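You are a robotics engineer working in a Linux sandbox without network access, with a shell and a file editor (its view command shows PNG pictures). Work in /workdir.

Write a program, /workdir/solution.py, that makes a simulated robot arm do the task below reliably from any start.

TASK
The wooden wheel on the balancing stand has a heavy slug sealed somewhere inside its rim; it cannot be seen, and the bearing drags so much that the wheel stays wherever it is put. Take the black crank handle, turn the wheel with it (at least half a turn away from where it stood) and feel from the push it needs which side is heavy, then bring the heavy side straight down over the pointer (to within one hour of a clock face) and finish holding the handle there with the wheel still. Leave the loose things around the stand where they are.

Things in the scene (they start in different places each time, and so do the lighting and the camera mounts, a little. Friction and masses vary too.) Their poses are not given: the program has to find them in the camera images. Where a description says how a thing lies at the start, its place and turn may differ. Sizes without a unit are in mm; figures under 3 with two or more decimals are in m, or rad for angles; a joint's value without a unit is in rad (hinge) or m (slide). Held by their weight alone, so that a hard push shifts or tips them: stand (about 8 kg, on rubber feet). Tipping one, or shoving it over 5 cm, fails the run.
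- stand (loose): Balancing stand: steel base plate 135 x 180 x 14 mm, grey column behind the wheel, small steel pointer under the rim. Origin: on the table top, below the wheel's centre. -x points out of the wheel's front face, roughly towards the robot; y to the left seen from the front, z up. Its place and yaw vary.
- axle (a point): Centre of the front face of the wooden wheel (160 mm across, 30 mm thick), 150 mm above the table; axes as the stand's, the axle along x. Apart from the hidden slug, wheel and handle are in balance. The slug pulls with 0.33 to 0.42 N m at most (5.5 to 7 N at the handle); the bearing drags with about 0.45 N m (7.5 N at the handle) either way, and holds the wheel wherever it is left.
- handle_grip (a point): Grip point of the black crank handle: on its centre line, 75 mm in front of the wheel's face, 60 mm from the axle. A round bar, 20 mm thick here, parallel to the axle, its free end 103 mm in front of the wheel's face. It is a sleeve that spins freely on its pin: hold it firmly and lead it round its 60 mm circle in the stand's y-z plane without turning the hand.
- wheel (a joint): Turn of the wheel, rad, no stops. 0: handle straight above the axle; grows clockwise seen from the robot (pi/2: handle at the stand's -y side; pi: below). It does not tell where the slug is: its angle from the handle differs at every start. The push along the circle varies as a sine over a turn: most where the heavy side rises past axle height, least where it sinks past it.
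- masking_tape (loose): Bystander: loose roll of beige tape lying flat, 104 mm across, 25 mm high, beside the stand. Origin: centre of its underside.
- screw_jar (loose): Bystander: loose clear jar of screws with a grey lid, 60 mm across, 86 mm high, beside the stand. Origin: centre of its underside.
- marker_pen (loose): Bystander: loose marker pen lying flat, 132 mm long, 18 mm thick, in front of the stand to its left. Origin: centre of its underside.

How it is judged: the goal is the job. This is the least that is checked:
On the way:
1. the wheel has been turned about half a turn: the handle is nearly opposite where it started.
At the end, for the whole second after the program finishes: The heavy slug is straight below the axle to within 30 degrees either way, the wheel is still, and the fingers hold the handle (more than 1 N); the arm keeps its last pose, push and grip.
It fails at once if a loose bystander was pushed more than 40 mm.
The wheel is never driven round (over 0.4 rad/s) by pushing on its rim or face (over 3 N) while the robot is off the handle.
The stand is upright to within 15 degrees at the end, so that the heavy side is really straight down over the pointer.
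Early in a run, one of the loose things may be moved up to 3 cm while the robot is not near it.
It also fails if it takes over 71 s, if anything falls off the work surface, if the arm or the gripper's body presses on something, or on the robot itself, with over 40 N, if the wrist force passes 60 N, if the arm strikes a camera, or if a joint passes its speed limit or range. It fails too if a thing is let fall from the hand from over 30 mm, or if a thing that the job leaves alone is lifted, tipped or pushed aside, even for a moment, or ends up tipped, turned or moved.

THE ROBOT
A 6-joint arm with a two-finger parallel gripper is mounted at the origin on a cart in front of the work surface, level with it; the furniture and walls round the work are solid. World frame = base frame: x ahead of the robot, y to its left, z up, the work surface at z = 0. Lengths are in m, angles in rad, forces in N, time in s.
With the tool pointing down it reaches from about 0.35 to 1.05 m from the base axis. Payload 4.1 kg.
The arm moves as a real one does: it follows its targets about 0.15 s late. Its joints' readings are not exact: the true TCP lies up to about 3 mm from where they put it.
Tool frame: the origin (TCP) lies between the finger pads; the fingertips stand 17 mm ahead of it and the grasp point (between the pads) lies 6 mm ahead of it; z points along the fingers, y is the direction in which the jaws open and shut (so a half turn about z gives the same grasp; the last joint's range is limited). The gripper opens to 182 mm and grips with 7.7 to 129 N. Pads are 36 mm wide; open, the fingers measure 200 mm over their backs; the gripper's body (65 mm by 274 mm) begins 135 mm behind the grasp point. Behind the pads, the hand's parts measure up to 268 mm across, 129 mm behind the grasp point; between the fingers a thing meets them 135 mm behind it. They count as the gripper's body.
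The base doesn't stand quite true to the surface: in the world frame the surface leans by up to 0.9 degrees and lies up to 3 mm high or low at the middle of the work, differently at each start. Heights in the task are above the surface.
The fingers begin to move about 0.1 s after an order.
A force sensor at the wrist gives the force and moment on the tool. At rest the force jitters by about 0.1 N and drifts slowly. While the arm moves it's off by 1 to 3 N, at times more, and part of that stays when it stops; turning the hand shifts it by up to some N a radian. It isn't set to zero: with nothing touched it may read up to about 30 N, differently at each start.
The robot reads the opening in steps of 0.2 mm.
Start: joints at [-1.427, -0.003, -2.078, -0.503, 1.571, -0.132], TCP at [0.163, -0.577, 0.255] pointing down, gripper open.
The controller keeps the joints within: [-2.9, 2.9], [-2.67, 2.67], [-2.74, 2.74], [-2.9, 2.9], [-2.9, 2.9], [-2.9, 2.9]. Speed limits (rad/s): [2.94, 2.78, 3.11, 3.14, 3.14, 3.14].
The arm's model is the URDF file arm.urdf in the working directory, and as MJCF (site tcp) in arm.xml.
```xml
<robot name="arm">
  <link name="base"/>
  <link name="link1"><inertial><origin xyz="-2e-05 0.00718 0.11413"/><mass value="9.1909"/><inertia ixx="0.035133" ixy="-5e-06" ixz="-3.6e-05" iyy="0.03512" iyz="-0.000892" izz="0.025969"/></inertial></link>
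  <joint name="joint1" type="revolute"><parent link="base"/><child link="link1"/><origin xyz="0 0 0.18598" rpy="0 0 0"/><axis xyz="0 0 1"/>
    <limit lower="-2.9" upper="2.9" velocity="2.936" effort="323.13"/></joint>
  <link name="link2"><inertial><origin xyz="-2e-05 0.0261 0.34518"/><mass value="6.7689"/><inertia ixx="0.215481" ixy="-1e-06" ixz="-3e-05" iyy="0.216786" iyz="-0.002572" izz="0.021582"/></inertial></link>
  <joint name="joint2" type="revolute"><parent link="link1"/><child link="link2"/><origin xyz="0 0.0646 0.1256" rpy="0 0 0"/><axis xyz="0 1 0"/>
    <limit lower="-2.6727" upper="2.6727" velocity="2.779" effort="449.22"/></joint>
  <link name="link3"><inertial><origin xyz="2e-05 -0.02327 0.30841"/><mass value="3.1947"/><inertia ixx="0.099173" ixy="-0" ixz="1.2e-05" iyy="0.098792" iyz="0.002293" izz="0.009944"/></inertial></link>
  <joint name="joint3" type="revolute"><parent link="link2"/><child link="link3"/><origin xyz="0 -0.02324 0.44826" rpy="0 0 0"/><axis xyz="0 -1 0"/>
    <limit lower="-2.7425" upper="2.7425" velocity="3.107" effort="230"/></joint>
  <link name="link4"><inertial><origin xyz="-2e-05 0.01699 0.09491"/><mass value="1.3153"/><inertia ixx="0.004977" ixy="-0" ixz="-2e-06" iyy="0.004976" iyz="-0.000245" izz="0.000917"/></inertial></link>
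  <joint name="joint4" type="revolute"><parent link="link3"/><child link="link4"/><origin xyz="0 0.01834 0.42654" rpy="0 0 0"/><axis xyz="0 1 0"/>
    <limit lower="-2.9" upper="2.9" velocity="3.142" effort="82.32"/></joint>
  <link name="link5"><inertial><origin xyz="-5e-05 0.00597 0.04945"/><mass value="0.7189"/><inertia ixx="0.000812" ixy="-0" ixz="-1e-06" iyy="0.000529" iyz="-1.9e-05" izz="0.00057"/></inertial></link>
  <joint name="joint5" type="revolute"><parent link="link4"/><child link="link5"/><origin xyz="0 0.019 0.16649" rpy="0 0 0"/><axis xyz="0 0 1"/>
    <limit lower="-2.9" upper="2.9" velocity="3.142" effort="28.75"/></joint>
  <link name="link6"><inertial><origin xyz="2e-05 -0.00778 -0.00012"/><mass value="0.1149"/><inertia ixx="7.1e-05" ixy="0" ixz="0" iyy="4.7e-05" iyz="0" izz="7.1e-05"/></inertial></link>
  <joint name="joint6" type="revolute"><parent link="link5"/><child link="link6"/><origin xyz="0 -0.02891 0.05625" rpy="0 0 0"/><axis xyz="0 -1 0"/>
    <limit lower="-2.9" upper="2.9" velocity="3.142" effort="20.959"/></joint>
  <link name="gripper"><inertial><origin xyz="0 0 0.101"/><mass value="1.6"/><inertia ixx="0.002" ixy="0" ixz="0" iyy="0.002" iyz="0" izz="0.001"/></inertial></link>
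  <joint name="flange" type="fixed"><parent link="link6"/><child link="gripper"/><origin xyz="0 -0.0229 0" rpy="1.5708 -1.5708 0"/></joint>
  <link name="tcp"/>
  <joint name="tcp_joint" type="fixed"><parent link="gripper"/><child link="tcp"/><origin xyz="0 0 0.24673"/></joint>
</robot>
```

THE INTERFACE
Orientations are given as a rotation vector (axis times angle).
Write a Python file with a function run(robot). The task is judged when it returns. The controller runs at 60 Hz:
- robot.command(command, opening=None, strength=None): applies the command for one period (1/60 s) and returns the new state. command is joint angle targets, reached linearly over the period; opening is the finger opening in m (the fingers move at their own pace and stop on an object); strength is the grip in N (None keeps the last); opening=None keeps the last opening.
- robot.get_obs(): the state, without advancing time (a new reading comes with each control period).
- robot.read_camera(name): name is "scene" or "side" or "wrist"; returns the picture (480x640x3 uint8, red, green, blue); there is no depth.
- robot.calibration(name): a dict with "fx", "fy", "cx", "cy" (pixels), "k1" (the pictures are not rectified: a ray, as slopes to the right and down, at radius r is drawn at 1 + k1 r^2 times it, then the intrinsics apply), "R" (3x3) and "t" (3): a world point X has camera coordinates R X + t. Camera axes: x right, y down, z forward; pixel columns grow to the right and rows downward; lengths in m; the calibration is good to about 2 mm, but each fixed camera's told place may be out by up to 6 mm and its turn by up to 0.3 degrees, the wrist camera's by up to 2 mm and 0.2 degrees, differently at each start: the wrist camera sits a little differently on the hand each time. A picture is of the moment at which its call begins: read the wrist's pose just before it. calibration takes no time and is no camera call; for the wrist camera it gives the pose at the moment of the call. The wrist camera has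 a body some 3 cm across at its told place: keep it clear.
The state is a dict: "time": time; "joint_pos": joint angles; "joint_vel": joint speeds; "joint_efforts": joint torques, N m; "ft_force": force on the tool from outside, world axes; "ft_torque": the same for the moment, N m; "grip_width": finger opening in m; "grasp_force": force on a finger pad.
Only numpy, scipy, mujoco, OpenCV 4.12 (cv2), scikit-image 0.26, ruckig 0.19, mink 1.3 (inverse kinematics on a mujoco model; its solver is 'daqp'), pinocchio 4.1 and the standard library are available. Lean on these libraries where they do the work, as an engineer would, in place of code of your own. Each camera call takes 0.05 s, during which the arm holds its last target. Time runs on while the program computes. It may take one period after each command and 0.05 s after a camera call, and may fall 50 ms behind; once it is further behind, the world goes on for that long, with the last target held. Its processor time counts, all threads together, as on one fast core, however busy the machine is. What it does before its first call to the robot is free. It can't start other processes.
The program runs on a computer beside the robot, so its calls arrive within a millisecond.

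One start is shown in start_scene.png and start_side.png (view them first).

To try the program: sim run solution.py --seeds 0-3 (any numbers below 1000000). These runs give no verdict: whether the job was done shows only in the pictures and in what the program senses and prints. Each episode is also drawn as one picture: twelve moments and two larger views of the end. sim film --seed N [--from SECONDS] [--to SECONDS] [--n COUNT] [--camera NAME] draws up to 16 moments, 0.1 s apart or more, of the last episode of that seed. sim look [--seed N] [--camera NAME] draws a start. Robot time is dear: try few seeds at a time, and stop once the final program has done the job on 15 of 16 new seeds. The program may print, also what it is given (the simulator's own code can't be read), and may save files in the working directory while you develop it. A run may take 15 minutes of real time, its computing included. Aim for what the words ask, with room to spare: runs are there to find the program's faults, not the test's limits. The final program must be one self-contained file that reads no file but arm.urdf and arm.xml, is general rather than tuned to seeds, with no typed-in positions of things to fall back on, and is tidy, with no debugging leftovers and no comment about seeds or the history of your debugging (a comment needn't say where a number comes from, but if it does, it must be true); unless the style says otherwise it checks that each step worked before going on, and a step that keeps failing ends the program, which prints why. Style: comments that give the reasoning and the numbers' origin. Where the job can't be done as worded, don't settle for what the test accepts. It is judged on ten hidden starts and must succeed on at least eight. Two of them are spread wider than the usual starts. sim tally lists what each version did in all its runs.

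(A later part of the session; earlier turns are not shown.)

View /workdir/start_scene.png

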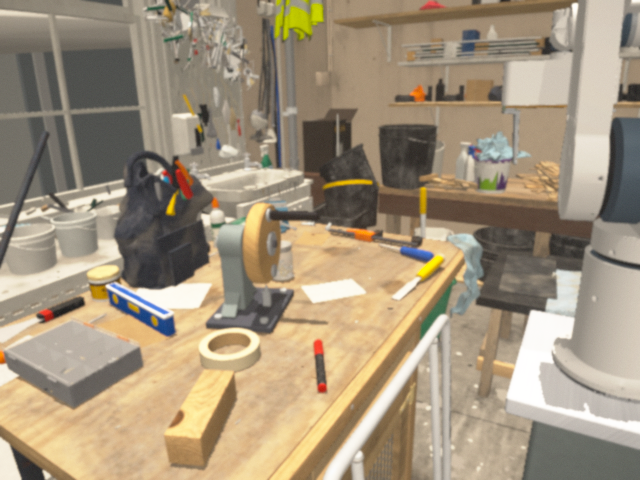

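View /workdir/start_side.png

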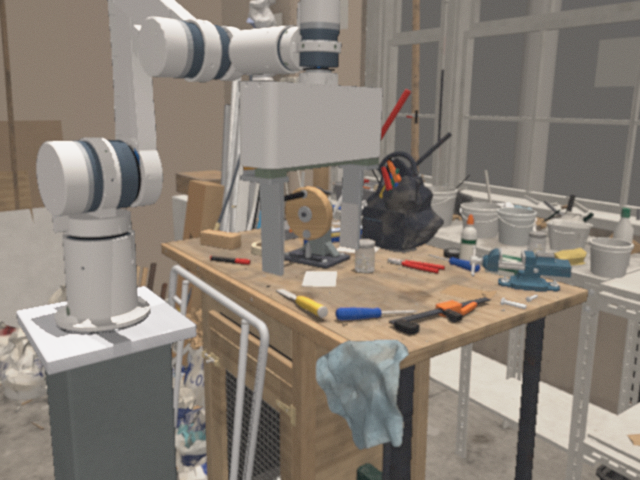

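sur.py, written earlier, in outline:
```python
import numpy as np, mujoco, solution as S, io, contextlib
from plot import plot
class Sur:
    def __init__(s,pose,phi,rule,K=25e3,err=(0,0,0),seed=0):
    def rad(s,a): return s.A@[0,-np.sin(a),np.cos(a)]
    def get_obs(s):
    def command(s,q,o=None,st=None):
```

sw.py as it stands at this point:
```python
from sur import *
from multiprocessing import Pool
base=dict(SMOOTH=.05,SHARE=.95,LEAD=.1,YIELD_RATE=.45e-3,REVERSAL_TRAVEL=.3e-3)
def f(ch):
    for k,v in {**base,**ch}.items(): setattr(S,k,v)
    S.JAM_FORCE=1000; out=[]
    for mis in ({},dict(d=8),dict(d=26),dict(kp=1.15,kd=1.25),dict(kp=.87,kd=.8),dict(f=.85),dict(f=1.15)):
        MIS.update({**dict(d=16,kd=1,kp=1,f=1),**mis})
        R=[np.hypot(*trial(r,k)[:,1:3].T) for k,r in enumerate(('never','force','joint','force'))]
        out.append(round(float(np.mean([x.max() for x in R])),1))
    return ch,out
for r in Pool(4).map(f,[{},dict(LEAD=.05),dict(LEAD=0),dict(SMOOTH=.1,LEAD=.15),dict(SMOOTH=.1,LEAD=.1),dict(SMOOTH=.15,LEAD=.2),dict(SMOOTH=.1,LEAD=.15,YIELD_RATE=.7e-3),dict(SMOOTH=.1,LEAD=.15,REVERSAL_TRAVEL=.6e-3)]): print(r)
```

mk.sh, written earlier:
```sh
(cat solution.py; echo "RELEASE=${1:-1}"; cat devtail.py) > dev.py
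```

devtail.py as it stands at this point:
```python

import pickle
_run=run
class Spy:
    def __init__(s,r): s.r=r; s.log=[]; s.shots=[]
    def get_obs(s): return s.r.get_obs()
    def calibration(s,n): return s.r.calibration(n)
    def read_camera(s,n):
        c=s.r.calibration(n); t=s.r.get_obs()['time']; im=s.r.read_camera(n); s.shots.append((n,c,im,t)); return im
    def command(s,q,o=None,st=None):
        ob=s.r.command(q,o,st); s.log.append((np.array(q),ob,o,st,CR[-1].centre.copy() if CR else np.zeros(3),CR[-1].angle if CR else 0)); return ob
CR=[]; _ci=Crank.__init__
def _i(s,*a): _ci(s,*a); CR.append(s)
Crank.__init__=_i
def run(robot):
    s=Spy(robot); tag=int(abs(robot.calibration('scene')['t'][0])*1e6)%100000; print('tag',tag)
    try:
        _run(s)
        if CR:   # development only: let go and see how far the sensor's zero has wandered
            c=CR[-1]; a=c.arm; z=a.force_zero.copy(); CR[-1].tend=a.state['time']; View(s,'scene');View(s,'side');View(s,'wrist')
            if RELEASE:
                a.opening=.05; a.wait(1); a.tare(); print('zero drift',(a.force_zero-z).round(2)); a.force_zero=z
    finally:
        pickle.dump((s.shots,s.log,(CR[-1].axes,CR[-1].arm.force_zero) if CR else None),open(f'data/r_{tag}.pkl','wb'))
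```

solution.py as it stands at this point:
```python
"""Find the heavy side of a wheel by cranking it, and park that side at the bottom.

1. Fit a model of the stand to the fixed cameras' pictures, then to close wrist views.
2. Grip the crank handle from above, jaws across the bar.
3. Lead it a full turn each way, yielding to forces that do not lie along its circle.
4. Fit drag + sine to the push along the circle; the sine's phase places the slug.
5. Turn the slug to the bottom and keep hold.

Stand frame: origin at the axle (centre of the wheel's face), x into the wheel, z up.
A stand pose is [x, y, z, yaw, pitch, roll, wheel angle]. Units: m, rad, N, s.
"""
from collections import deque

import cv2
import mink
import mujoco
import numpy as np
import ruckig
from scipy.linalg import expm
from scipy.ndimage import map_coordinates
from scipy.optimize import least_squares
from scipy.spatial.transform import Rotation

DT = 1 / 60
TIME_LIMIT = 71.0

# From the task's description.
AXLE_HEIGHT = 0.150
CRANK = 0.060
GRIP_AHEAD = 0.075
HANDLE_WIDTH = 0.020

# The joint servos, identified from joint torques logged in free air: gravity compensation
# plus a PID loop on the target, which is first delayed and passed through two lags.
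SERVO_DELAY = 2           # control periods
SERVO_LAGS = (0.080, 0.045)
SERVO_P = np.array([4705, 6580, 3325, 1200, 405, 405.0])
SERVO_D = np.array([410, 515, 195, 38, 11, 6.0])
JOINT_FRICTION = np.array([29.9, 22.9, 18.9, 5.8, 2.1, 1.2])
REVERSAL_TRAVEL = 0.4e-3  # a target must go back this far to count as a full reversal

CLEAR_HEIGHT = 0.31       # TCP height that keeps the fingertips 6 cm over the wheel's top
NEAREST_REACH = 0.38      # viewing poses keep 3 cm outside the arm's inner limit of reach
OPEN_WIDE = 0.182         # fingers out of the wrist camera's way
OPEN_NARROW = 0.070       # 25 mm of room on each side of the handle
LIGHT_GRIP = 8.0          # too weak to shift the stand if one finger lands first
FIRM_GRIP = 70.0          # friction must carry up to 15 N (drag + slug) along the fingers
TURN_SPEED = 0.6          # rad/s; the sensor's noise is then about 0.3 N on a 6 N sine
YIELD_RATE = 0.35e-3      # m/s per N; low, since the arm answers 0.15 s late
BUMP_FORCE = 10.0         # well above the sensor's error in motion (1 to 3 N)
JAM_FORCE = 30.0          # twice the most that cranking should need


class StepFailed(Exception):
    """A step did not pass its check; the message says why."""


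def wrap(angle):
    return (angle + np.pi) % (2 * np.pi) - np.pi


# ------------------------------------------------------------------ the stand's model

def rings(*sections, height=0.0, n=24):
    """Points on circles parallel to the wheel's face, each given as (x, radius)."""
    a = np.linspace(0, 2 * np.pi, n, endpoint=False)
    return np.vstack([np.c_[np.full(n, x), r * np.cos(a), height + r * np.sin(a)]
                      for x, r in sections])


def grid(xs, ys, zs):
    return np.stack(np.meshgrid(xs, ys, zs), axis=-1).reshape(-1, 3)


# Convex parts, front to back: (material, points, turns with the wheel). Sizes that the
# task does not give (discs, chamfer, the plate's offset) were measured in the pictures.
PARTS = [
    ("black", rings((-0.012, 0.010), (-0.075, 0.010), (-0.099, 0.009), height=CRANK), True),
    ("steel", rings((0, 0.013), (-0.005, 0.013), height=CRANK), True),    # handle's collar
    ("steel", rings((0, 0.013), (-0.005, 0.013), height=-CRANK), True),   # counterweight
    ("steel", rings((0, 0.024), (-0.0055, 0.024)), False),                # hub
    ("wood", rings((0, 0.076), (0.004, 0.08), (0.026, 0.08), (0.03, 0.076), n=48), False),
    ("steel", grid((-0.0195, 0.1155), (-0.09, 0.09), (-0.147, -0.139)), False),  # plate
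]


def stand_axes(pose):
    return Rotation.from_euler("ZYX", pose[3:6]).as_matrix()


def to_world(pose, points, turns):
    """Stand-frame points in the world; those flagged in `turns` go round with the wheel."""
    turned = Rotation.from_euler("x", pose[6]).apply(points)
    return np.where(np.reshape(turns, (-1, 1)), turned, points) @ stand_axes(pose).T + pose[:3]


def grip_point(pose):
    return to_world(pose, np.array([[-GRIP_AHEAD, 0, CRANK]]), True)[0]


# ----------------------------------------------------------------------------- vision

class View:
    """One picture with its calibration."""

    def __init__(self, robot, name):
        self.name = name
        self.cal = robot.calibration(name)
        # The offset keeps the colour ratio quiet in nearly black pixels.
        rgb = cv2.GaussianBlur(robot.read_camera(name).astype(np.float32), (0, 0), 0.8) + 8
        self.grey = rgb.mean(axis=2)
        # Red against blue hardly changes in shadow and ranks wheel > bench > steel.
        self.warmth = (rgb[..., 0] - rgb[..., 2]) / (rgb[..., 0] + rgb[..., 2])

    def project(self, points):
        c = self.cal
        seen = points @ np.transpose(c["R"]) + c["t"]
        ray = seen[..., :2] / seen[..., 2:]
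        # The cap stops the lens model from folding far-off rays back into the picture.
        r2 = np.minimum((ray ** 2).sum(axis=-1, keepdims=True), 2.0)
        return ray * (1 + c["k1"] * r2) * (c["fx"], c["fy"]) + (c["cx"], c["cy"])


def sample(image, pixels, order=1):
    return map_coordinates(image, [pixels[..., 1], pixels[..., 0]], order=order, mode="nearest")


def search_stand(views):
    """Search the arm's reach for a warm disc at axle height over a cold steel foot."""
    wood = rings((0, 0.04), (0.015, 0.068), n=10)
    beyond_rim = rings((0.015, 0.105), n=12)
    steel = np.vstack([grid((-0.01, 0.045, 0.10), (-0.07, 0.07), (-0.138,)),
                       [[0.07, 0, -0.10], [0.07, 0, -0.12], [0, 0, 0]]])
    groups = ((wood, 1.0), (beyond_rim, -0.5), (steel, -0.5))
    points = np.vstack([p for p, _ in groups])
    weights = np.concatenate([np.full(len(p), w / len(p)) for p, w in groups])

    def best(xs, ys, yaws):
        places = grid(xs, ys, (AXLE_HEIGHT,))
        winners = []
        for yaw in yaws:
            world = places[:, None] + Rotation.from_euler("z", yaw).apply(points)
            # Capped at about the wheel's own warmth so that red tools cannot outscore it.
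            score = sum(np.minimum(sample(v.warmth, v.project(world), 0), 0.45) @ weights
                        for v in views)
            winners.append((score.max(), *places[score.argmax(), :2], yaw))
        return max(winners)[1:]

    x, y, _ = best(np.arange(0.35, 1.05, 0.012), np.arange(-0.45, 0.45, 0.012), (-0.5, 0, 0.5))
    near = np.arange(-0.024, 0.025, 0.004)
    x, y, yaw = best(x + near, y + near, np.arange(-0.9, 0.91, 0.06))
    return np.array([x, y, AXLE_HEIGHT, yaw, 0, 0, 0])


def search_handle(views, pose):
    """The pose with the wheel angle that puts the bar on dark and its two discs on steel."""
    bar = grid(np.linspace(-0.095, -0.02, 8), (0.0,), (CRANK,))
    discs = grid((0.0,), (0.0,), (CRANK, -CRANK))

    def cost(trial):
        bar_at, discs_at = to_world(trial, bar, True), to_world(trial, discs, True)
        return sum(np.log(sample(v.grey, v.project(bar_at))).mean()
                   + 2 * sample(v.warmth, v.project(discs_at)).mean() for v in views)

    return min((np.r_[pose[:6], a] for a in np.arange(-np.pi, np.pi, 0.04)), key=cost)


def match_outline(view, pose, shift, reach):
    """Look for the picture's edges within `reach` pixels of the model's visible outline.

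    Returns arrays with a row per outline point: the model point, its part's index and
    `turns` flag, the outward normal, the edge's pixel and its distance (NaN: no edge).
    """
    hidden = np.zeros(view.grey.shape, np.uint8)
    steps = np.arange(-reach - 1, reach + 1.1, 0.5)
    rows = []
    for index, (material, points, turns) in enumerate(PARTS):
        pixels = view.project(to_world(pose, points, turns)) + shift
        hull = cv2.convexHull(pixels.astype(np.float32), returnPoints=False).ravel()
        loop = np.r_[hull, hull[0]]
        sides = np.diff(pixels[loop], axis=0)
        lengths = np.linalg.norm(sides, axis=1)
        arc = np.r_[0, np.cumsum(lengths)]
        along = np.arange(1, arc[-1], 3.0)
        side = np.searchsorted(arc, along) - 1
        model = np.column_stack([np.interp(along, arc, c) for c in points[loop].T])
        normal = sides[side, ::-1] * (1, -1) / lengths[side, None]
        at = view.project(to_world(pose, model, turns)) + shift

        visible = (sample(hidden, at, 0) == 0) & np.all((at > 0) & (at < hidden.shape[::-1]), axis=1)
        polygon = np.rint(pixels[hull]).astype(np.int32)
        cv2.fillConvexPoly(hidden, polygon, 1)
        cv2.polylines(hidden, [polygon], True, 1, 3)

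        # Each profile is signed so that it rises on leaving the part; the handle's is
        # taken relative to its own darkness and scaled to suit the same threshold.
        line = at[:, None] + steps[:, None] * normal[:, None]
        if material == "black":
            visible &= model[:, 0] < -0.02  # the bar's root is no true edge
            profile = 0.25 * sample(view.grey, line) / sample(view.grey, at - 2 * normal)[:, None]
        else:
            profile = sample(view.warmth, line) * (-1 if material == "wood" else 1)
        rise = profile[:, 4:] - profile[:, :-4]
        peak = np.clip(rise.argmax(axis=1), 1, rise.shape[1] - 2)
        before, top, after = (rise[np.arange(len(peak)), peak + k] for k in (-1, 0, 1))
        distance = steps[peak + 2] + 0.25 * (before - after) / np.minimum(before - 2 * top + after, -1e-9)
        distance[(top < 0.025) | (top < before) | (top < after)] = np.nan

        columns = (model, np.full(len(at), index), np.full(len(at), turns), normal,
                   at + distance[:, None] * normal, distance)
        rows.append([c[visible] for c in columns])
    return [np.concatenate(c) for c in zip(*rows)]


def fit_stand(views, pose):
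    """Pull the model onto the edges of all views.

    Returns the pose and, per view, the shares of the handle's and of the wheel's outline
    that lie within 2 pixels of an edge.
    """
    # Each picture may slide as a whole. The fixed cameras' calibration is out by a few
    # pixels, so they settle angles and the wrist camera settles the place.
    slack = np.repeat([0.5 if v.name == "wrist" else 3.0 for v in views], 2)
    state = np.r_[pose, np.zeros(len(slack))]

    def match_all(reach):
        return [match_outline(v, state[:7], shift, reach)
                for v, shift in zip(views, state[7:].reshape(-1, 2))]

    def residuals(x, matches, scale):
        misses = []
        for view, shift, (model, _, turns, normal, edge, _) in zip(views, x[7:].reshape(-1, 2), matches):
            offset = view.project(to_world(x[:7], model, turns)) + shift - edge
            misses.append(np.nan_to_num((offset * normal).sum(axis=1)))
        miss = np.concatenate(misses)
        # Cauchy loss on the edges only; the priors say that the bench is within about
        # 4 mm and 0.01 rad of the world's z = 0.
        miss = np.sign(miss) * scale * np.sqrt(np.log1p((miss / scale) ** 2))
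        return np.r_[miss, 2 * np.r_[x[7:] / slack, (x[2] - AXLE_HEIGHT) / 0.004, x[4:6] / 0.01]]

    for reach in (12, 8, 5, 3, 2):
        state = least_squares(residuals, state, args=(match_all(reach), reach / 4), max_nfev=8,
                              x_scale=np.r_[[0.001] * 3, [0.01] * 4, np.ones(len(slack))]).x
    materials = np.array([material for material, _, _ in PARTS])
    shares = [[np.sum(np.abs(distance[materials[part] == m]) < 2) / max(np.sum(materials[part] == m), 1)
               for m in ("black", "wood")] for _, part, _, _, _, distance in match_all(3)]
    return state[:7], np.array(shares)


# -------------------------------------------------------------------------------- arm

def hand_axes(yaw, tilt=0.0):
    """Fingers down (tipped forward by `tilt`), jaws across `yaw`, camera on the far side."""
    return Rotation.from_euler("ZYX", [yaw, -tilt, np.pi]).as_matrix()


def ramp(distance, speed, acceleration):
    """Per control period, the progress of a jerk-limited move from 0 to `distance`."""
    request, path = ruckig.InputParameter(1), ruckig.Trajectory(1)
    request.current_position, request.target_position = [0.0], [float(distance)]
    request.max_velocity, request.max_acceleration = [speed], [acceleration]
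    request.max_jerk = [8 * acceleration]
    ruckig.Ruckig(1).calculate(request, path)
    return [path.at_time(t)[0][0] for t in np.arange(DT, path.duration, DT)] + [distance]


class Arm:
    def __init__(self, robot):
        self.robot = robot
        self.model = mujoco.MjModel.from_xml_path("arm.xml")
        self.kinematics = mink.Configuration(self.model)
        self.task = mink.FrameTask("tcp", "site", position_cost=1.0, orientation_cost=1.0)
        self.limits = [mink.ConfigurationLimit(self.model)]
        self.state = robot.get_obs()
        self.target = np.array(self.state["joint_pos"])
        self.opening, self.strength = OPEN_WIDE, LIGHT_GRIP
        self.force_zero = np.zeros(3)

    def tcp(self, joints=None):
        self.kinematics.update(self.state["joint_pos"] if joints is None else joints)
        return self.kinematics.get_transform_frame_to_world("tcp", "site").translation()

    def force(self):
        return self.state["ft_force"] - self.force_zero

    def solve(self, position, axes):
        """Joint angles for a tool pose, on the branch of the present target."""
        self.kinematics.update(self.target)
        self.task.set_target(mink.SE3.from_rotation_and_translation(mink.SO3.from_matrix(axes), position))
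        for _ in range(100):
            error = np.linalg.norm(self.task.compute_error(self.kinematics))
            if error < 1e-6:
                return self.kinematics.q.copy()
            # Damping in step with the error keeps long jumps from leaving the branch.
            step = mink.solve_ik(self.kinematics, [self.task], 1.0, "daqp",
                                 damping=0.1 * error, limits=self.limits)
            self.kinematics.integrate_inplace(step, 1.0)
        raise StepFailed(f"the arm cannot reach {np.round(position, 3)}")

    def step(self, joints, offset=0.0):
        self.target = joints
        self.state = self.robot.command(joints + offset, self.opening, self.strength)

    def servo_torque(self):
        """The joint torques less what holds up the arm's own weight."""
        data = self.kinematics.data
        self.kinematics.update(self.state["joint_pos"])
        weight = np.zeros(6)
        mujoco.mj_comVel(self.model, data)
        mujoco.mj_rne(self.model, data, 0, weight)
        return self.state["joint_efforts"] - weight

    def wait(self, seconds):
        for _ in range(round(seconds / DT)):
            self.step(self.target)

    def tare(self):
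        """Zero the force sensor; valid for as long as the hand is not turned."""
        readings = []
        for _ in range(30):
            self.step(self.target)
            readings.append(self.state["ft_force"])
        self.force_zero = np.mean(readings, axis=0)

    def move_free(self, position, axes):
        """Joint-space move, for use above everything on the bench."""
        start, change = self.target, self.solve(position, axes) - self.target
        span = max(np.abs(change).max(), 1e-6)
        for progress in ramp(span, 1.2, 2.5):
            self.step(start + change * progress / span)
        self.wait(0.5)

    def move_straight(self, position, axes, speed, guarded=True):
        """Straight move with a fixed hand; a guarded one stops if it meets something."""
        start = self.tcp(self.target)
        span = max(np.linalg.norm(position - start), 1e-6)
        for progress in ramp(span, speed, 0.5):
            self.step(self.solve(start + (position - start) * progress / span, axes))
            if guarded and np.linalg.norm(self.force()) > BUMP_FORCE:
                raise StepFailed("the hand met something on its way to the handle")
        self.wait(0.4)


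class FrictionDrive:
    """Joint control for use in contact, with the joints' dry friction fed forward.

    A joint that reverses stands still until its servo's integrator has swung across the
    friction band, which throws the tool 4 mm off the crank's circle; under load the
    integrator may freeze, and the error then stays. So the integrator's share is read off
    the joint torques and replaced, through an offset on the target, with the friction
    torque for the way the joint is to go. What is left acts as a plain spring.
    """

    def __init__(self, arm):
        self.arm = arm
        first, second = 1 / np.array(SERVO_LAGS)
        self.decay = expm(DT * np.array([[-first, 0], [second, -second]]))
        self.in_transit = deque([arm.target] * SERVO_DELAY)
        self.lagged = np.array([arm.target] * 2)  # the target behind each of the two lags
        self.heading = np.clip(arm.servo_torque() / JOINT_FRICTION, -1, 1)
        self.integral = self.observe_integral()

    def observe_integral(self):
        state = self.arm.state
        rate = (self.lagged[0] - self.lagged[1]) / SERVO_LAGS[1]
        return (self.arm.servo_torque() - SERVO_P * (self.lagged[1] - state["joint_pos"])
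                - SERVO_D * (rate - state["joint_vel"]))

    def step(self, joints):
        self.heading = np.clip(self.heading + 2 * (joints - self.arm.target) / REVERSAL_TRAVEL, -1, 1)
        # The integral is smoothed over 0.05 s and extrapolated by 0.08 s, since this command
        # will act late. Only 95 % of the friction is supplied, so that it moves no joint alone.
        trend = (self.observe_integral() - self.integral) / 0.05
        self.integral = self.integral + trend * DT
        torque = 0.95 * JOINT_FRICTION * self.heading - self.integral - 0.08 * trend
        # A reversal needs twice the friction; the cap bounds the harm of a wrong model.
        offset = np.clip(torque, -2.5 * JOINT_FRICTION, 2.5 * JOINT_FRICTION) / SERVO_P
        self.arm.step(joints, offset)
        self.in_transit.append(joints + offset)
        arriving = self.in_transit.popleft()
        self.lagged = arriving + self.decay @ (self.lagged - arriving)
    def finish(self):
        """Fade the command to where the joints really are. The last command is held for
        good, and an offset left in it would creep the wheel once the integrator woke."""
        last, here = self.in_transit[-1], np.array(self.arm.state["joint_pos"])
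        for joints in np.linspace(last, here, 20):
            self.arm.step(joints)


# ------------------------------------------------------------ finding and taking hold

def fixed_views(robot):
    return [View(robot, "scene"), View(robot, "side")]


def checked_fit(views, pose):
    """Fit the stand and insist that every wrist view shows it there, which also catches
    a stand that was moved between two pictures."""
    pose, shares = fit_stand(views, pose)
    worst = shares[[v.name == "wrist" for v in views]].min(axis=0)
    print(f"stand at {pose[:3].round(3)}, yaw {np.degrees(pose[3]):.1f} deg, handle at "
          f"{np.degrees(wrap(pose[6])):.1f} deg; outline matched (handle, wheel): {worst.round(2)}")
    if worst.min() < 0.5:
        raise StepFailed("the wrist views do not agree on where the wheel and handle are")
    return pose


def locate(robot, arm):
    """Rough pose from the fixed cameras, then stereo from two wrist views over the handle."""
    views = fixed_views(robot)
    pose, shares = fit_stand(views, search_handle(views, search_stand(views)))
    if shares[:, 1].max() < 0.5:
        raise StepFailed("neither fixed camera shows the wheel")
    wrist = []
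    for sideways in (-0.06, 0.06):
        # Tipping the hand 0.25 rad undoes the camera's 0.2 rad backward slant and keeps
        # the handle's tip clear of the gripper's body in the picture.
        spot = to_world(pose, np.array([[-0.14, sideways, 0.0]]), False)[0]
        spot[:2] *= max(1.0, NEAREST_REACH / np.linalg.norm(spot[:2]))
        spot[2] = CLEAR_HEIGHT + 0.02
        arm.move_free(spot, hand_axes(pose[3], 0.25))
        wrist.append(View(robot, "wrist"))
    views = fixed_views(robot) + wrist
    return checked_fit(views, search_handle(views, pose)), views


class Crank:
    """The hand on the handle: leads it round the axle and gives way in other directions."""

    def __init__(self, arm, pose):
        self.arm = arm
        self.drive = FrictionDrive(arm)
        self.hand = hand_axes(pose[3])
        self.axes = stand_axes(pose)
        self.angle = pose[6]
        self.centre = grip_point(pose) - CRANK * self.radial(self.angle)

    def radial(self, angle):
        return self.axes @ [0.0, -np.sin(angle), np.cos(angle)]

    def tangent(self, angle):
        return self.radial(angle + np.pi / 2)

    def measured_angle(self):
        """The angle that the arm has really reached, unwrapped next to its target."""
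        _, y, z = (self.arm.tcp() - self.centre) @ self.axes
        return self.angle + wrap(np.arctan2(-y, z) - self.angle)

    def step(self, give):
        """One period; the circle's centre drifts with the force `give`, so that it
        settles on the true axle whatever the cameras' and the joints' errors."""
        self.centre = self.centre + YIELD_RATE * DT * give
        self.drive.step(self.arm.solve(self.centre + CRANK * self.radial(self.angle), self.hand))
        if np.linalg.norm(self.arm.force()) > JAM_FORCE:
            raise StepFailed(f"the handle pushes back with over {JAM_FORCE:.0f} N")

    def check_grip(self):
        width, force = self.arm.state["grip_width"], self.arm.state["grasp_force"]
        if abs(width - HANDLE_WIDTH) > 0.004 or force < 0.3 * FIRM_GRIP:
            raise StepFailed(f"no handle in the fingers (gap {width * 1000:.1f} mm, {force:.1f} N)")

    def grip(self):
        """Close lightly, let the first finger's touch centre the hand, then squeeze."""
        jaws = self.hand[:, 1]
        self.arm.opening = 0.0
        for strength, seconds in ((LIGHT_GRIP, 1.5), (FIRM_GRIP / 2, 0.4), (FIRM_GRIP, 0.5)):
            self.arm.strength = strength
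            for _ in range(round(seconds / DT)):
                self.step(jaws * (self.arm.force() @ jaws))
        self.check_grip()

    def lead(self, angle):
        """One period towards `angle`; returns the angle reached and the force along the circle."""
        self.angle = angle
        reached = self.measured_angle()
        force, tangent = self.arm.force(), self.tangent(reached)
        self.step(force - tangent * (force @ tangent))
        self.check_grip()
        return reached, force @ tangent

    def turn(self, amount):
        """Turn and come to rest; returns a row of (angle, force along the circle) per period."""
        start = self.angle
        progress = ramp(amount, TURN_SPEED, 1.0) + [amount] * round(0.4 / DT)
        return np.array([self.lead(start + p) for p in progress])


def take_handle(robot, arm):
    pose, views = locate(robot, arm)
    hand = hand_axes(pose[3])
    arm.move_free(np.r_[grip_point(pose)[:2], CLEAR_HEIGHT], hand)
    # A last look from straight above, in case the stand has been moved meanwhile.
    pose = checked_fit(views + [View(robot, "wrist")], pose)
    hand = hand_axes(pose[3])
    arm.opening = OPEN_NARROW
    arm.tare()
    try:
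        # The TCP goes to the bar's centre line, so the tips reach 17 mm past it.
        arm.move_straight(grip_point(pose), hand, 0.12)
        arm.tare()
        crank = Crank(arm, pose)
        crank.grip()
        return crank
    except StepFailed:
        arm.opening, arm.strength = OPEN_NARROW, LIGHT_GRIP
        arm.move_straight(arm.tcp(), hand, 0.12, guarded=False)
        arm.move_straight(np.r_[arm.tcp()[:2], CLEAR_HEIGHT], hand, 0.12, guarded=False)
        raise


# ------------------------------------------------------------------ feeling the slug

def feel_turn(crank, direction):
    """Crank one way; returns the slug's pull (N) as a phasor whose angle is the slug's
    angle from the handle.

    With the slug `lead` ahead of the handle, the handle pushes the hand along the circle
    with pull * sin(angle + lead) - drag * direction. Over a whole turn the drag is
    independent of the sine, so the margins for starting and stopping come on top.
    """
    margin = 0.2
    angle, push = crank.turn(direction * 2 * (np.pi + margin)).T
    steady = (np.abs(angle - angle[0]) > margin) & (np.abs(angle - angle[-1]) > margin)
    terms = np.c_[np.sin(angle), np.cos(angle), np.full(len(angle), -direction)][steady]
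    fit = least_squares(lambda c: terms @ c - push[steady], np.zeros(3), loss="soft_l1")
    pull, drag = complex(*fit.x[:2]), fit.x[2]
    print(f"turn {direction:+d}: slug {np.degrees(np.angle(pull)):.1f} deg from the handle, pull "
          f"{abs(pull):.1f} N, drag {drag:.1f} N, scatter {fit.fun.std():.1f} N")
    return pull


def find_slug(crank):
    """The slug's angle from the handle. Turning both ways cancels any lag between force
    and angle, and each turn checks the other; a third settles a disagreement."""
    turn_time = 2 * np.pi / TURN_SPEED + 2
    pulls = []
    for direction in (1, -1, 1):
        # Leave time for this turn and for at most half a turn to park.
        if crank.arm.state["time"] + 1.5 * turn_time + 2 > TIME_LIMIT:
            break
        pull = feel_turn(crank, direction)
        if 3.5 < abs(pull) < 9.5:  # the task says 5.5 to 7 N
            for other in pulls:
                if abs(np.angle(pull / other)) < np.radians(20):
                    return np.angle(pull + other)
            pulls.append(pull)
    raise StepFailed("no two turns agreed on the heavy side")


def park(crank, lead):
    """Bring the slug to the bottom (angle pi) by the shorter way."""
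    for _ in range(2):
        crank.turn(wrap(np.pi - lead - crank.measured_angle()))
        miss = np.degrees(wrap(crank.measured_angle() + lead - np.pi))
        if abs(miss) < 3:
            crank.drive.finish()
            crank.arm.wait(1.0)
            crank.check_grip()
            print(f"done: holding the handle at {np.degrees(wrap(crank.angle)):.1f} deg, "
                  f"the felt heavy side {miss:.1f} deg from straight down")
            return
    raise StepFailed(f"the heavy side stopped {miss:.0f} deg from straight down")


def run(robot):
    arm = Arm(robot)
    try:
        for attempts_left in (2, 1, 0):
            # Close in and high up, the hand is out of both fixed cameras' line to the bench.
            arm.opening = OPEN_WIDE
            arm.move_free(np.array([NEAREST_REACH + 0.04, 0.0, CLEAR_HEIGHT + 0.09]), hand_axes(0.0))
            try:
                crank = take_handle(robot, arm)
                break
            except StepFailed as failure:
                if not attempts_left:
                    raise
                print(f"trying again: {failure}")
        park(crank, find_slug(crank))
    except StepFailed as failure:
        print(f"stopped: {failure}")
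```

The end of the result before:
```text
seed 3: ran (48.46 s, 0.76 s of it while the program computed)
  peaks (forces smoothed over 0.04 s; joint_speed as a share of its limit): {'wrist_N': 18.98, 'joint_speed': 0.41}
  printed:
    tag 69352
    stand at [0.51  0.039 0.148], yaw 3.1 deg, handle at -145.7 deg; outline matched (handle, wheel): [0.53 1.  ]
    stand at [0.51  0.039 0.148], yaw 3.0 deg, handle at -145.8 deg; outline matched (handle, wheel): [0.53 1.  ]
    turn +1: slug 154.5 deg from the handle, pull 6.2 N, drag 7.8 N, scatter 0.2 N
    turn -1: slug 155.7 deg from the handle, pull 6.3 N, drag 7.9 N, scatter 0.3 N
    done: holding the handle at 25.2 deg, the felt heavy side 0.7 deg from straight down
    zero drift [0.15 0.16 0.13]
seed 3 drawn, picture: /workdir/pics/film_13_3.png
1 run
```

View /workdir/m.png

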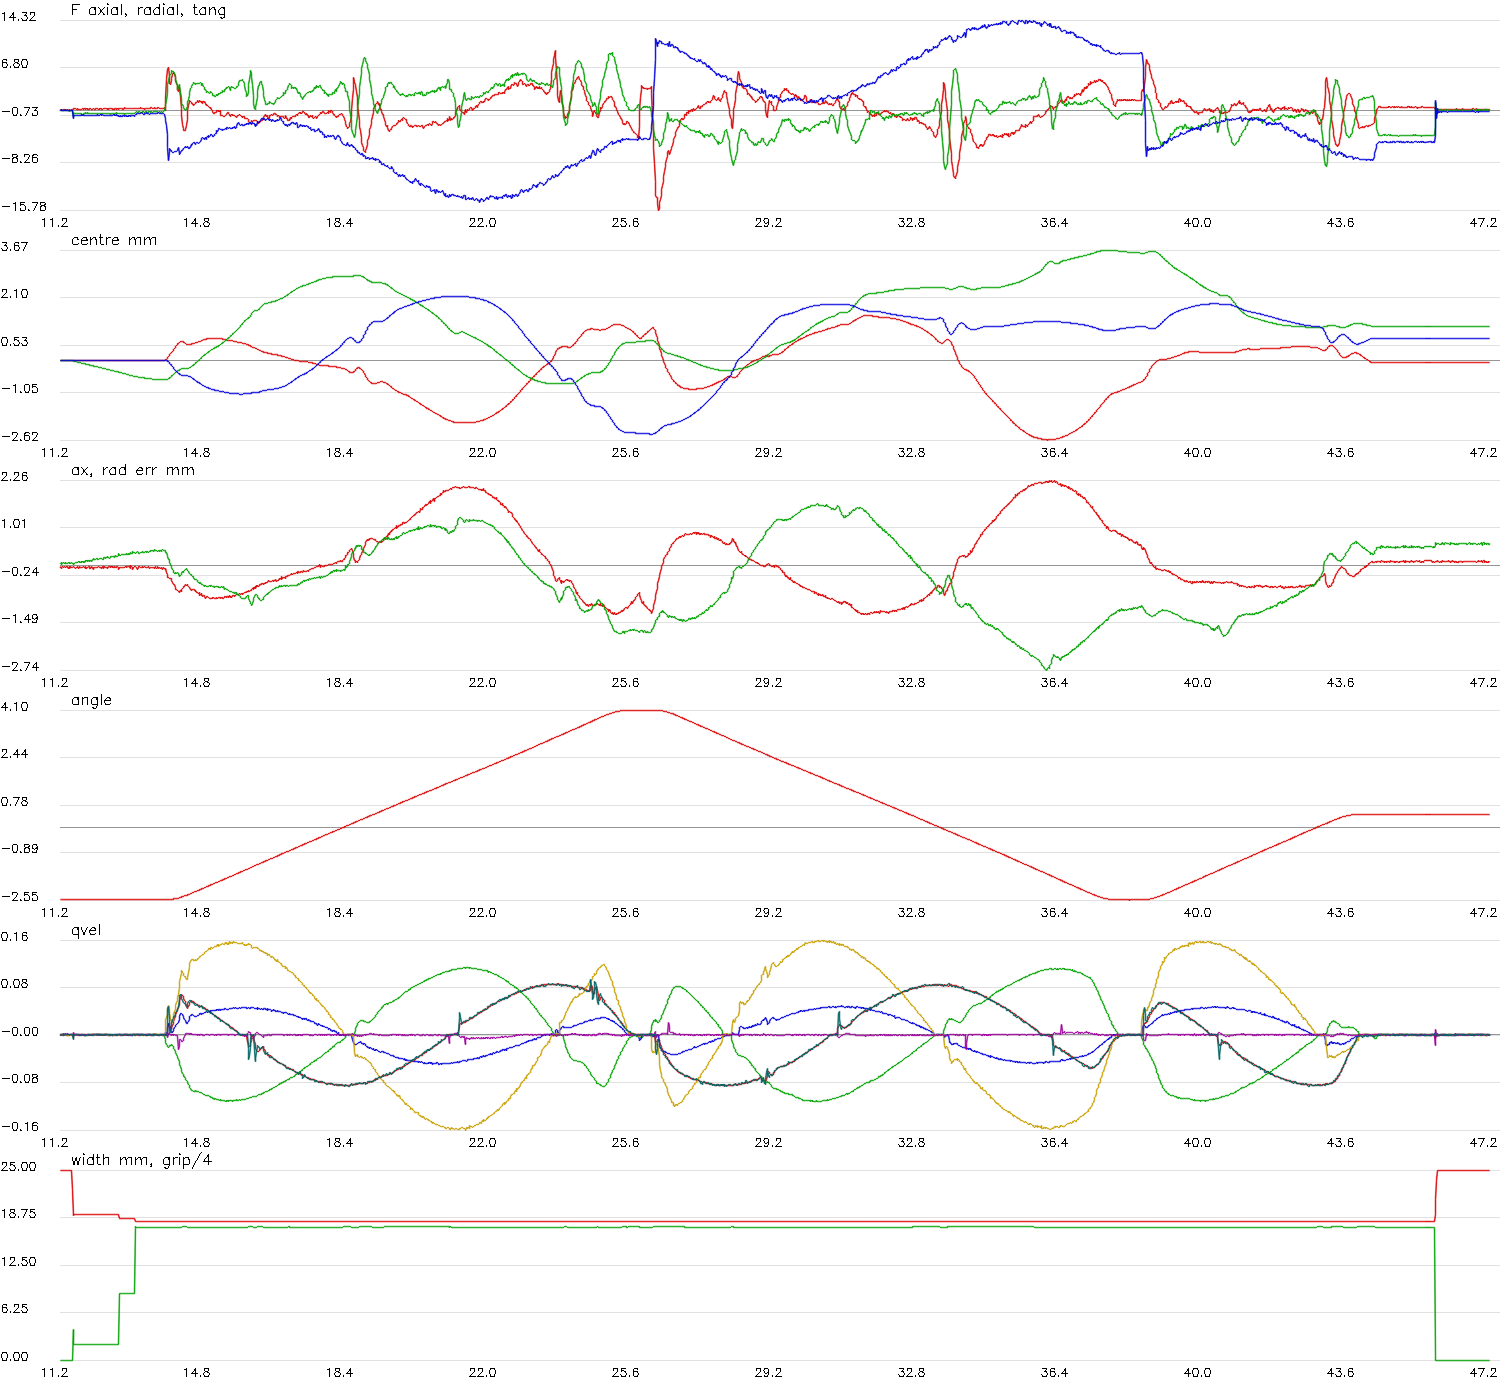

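```bash
cd /workdir; cat > tv2.py <<'E'
import pickle,sys,cv2,numpy as np,solution as S
class Fake:
    def __init__(s,sh): s.sh=sh
    def calibration(s,n): return s.sh[1]
    def read_camera(s,n): return s.sh[2]
def views(shots): return [S.View(Fake(s),s[0]) for s in shots]
if __name__=='__main__':
  rows=[]
  for tag in sys.argv[1:]:
    shots=pickle.load(open(f'data/r_{tag}.pkl','rb'))[0]; V=views(shots)
    p=S.search_handle(V[:2],S.search_stand(V[:2])); p,sh=S.fit_stand(V[:2],p); p,sh=S.fit_stand(V[2:7],p); print(tag,sh.round(2).tolist()); r=[]
    for k in (2,3,6):
        im=(255*(shots[k][2][...,::-1]/255)**.6).astype(np.uint8); im=cv2.resize(im,None,fx=2,fy=2,interpolation=cv2.INTER_CUBIC)
        model,part,turns,n,e,dist=S.match_outline(V[k],p,0,3)
        for u,dd in zip(V[k].project(S.to_world(p,model,turns)),dist): cv2.circle(im,tuple(np.rint(u*2+.5).astype(int)),1,(0,255,0) if abs(dd)<2 else (0,0,255),-1)
        r.append(im[:680,320:960])
    rows.append(np.hstack(r))
  cv2.imwrite('m.png',np.vstack(rows))
E
python tv2.py 69352
cp solution.py sol_a.py
python - <<'E'
s=open('solution.py').read()
s=s.replace('''    def step(self, joints):
        self.heading''','''    def step(self, joints, load):
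        """One period towards `joints`, bracing against the force `load` on the tool."""
        self.heading''')
s=s.replace("        torque = 0.95 * JOINT_FRICTION * self.heading - self.integral - 0.08 * trend\n","        torque = 0.95 * JOINT_FRICTION * self.heading - self.integral - 0.08 * trend\n        torque -= self.arm.jacobian().T @ load\n")
s=s.replace("-2.5 * JOINT_FRICTION, 2.5 * JOINT_FRICTION","-CAP * JOINT_FRICTION, CAP * JOINT_FRICTION")
s=s.replace("    def servo_torque(self):",'''    def jacobian(self):
        """TCP velocity in the world per joint speed."""
        self.kinematics.update(self.state["joint_pos"])
        jacobian = np.zeros((3, 6))
        mujoco.mj_jacSite(self.model, self.kinematics.data, jacobian, None, self.model.site("tcp").id)
        return jacobian

    def servo_torque(self):''')
s=s.replace("def step(self, give):","def step(self, give, load=np.zeros(3)):").replace("self.radial(self.angle), self.hand))","self.radial(self.angle), self.hand), load)")
s=s.replace("        self.step(force - tangent * (force @ tangent))","        self.push += (force @ tangent - self.push) * DT / PT\n        self.step(force - tangent * (force @ tangent), GAIN * self.push * tangent)")
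s=s.replace("        self.angle = pose[6]\n","        self.angle = pose[6]\n        self.push = 0.0\n")
s=s.replace("class StepFailed","CAP=3;GAIN=1;PT=.1;ACC=1.0\nclass StepFailed").replace("TURN_SPEED, 1.0","TURN_SPEED, ACC")
open('solution.py','w').write(s)
E
cat > sw.py <<'E'
from sur import *
from multiprocessing import Pool
base=dict(GAIN=1,PT=.1,ACC=1.,YIELD_RATE=.35e-3)
def f(ch):
    for k,v in {**base,**ch}.items(): setattr(S,k,v)
    S.JAM_FORCE=1000
    R=[np.abs(trial(r,k)[:,1:3]) for r in ('never','force','joint') for k in range(6)]
    return ch,np.mean([x.max(0) for x in R],0).round(1),np.max([x.max(0) for x in R],0).round(1),np.mean([np.sqrt((x**2).mean(0)) for x in R],0).round(1)
for r in Pool(4).map(f,[dict(GAIN=0),dict(GAIN=0,ACC=.4),{},dict(PT=.03),dict(PT=.3),dict(GAIN=.7,PT=.05),dict(ACC=.4,PT=.05),dict(ACC=.4,PT=.05,GAIN=.8)]): print(r)
E
OMP_NUM_THREADS=1 python sw.py
```

View /workdir/m.png

```text
69352 [[0.96, 1.0], [0.53, 1.0], [1.0, 0.92], [1.0, 0.96], [0.95, 1.0]]
({'GAIN': 0}, array([8.4, 7.3]), array([12.5,  9.6]), array([2.6, 2.6]))
({'GAIN': 0, 'ACC': 0.4}, array([7.5, 6.8]), array([10.4,  8.5]), array([2.4, 2.5]))
({}, array([7.9, 6. ]), array([11.1,  7.6]), array([1.4, 1.5]))
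({'PT': 0.03}, array([7.2, 5.8]), array([9.7, 7.6]), array([1.3, 1.5]))
({'PT': 0.3}, array([8.5, 6.1]), array([12.6,  8.4]), array([1.5, 1.6]))
({'GAIN': 0.7, 'PT': 0.05}, array([7.4, 5.7]), array([10.8,  7. ]), array([1.5, 1.6]))
({'ACC': 0.4, 'PT': 0.05}, array([6.2, 5.6]), array([9.2, 7.1]), array([1.2, 1.4]))
({'ACC': 0.4, 'PT': 0.05, 'GAIN': 0.8}, array([6.2, 5.3]), array([8.6, 6.9]), array([1.3, 1.4]))
```

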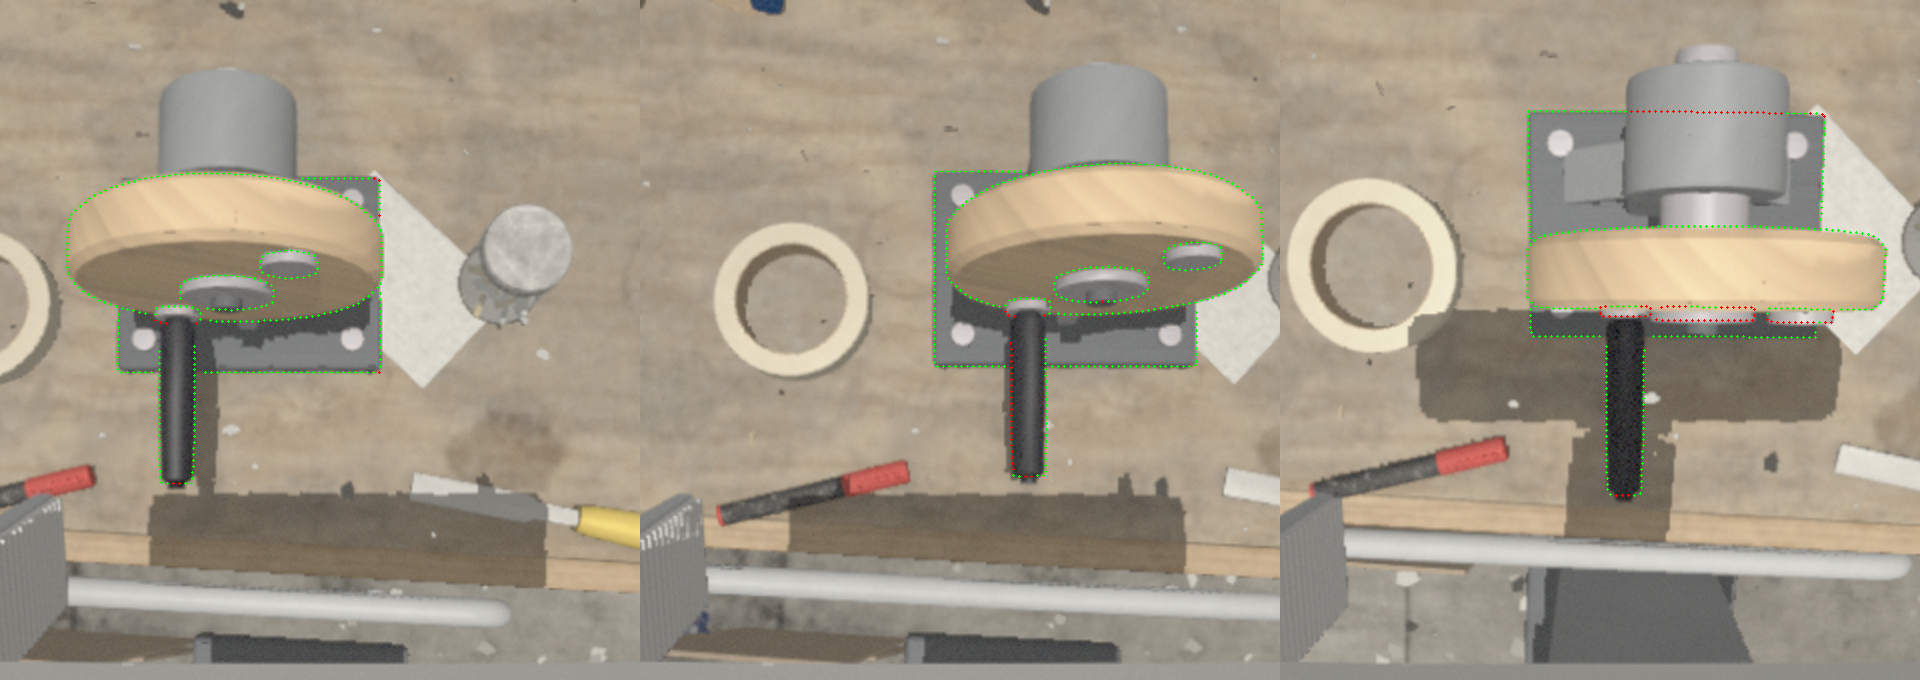

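```bash
cd /workdir; python - <<'E'
s=open('solution.py').read()
def rep(a,b):
    global s
    assert s.count(a)==1,(a,s.count(a)); s=s.replace(a,b)
rep("CAP=3;GAIN=1;PT=.1;ACC=1.0\n","")
rep("        # A reversal needs twice the friction; the cap bounds the harm of a wrong model.\n","        # A reversal needs twice the friction plus the load; the cap bounds the harm of a\n        # wrong servo model.\n")
rep("-CAP * JOINT_FRICTION, CAP * JOINT_FRICTION","-3 * JOINT_FRICTION, 3 * JOINT_FRICTION")
rep("        self.push += (force @ tangent - self.push) * DT / PT\n","""        # Unbraced, the push along the circle would bend the arm sideways as well. Bracing
        # for 80 % of it, smoothed over 0.05 s, keeps this feedback's gain below one.
        self.push += (force @ tangent - self.push) * DT / 0.05
""")
rep("GAIN * self.push","0.8 * self.push")
rep("TURN_SPEED, ACC","TURN_SPEED, TURN_ACCELERATION")
rep("TURN_SPEED = 0.6          # rad/s; the sensor's noise is then about 0.3 N on a 6 N sine\n","TURN_SPEED = 0.7          # rad/s; the sensor's noise is then about 0.3 N on a 6 N sine\nTURN_ACCELERATION = 0.5   # gentle, as the joints break free one after the other\n")
rep("JAM_FORCE = 30.0          # twice the most that cranking should need\n","JAM_FORCE = 30.0          # twice the most that cranking should need\nMAX_DRIFT = 0.012         # of the circle's centre; errors and flex account for about half\n")
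rep("self.grey = rgb.mean(axis=2)","self.brightness = np.log(rgb.mean(axis=2))")
rep("np.log(sample(v.grey, v.project(bar_at))).mean()","sample(v.brightness, v.project(bar_at)).mean()")
rep("view.grey.shape","view.warmth.shape")
rep("""the handle's is
        # taken relative to its own darkness and scaled to suit the same threshold.""","""the handle's is
        # scaled so that the same threshold means a step of 10 % in brightness.""")
rep("0.25 * sample(view.grey, line) / sample(view.grey, at - 2 * normal)[:, None]","0.25 * sample(view.brightness, line)")
rep('''def fixed_views(robot):
    return [View(robot, "scene"), View(robot, "side")]
''','''def rough_look(robot):
    """The stand's pose from the fixed cameras alone (good to about 1 cm), and their views."""
    views = [View(robot, "scene"), View(robot, "side")]
    pose, shares = fit_stand(views, search_handle(views, search_stand(views)))
    if shares[:, 1].max() < 0.5:
        raise StepFailed("neither fixed camera shows the wheel")
    return pose, views
''')
rep('''    views = fixed_views(robot)
    pose, shares = fit_stand(views, search_handle(views, search_stand(views)))
    if shares[:, 1].max() < 0.5:
        raise StepFailed("neither fixed camera shows the wheel")
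    wrist''','''    pose, _ = rough_look(robot)
    wrist''')
rep("    views = fixed_views(robot) + wrist\n","    pose, views = rough_look(robot)  # afresh, as the stand may have been moved\n    views += wrist\n")
rep("    if worst.min() < 0.5:\n","    # One of the handle's two long edges may be lost against its own shadow.\n    if worst[0] < 0.35 or worst[1] < 0.6:\n")
rep("        self.centre = grip_point(pose) - CRANK * self.radial(self.angle)\n","        self.centre = self.first_centre = grip_point(pose) - CRANK * self.radial(self.angle)\n")
rep('''N)")

    def grip(self):''','''N)")
        if np.linalg.norm(self.centre - self.first_centre) > MAX_DRIFT:
            raise StepFailed("the handle has slipped in the fingers, or the stand has shifted")

    def grip(self):''')
rep("        arm.move_straight(arm.tcp(), hand, 0.12, guarded=False)\n","        arm.halt()\n")
rep("    def tare(self):",'''    def halt(self):
        """Stop pushing: stay where the joints really are."""
        self.target = np.array(self.state["joint_pos"])
        self.wait(0.7)

    def tare(self):''')
rep('''        print(f"stopped: {failure}")''','''        print(f"stopped: {failure}")
        arm.halt()''')
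a=s.index("    turn_time = "); b=s.index("def park")
s=s[:a]+'''    turn_time = 2 * np.pi / TURN_SPEED + 3  # with the margins, the ramps and the rest
    park_time = np.pi / TURN_SPEED + 4
    pulls = []
    for direction in (1, -1, 1):
        if crank.arm.state["time"] + turn_time + park_time > TIME_LIMIT:
            if len(pulls) == 1:
                print("no time for a second opinion: going by one turn")
                return np.angle(pulls[0])
            raise StepFailed("out of time before the heavy side was found")
        pull = feel_turn(crank, direction)
        if 3.5 < abs(pull) < 9.5:  # the task says 5.5 to 7 N
            for other in pulls:
                if abs(np.angle(pull / other)) < np.radians(20):
                    return np.angle(pull + other)
            pulls.append(pull)
    raise StepFailed("no two turns agreed on the heavy side")


'''+s[b:]
open('solution.py','w').write(s)
E
python tv2.py 69352; sh mk.sh; sim run dev.py --seeds 10-13
```

```text
69352 [[0.96, 1.0], [0.69, 1.0], [1.0, 0.94], [0.78, 0.96], [0.95, 1.0]]
seed 10: ran (44.85 s, 0.93 s of it while the program computed)
  peaks (forces smoothed over 0.04 s; joint_speed as a share of its limit): {'wrist_N': 21.35, 'joint_speed': 0.41}
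  printed:
    tag 67583
    stand at [0.57  0.029 0.151], yaw -14.2 deg, handle at 4.8 deg; outline matched (handle, wheel): [0.91 1.  ]
    stand at [0.57  0.029 0.151], yaw -14.3 deg, handle at 4.8 deg; outline matched (handle, wheel): [0.94 1.  ]
    turn +1: slug 49.5 deg from the handle, pull 6.6 N, drag 7.8 N, scatter 0.3 N
    turn -1: slug 50.9 deg from the handle, pull 6.5 N, drag 7.8 N, scatter 0.2 N
    done: holding the handle at 130.1 deg, the felt heavy side 1.2 deg from straight down
    zero drift [ 0.15 -0.24  0.18]
seed 11: ran (43.28 s, 0.94 s of it while the program computed)
  peaks (forces smoothed over 0.04 s; joint_speed as a share of its limit): {'wrist_N': 14.24, 'joint_speed': 0.41}
  printed:
    tag 66154
    stand at [ 0.554 -0.033  0.147], yaw -19.3 deg, handle at -126.6 deg; outline matched (handle, wheel): [0.94 1.  ]
    stand at [ 0.554 -0.033  0.147], yaw -19.3 deg, handle at -126.6 deg; outline matched (handle, wheel): [0.94 1.  ]
    turn +1: slug -25.4 deg from the handle, pull 5.5 N, drag 7.8 N, scatter 0.2 N
    turn -1: slug -24.9 deg from the handle, pull 5.6 N, drag 7.9 N, scatter 0.3 N
    done: holding the handle at -155.9 deg, the felt heavy side 0.4 deg from straight down
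    zero drift [-0.29 -0.05 -0.01]
seed 12: ran (42.02 s, 0.97 s of it while the program computed)
  peaks (forces smoothed over 0.04 s; joint_speed as a share of its limit): {'wrist_N': 15.36, 'joint_speed': 0.41}
  printed:
    tag 61106
    stand at [0.59  0.043 0.152], yaw 15.0 deg, handle at -156.4 deg; outline matched (handle, wheel): [0.92 1.  ]
    stand at [0.59  0.043 0.152], yaw 14.9 deg, handle at -156.5 deg; outline matched (handle, wheel): [0.92 0.99]
    turn +1: slug -26.1 deg from the handle, pull 6.5 N, drag 8.0 N, scatter 0.3 N
    turn -1: slug -23.2 deg from the handle, pull 6.5 N, drag 7.7 N, scatter 0.3 N
    done: holding the handle at -154.7 deg, the felt heavy side -0.8 deg from straight down
    zero drift [0.01 0.17 0.1 ]
seed 13: ran (42.63 s, 1.02 s of it while the program computed)
  peaks (forces smoothed over 0.04 s; joint_speed as a share of its limit): {'wrist_N': 14.68, 'joint_speed': 0.41}
  printed:
    tag 56979
    stand at [0.515 0.094 0.152], yaw -9.9 deg, handle at -152.0 deg; outline matched (handle, wheel): [0.96 1.  ]
    stand at [0.515 0.094 0.151], yaw -9.9 deg, handle at -152.1 deg; outline matched (handle, wheel): [0.93 1.  ]
    turn +1: slug -19.1 deg from the handle, pull 6.4 N, drag 7.8 N, scatter 0.2 N
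    turn -1: slug -17.4 deg from the handle, pull 6.4 N, drag 7.9 N, scatter 0.3 N
    done: holding the handle at -163.2 deg, the felt heavy side 0.2 deg from straight down
    zero drift [-0.07 -0.02 -0.2 ]
seed 10 drawn, picture: /workdir/pics/film_17_10.png
seed 11 drawn, picture: /workdir/pics/film_17_11.png
seed 12 drawn, picture: /workdir/pics/film_17_12.png
seed 13 drawn, picture: /workdir/pics/film_17_13.png
4 run
```

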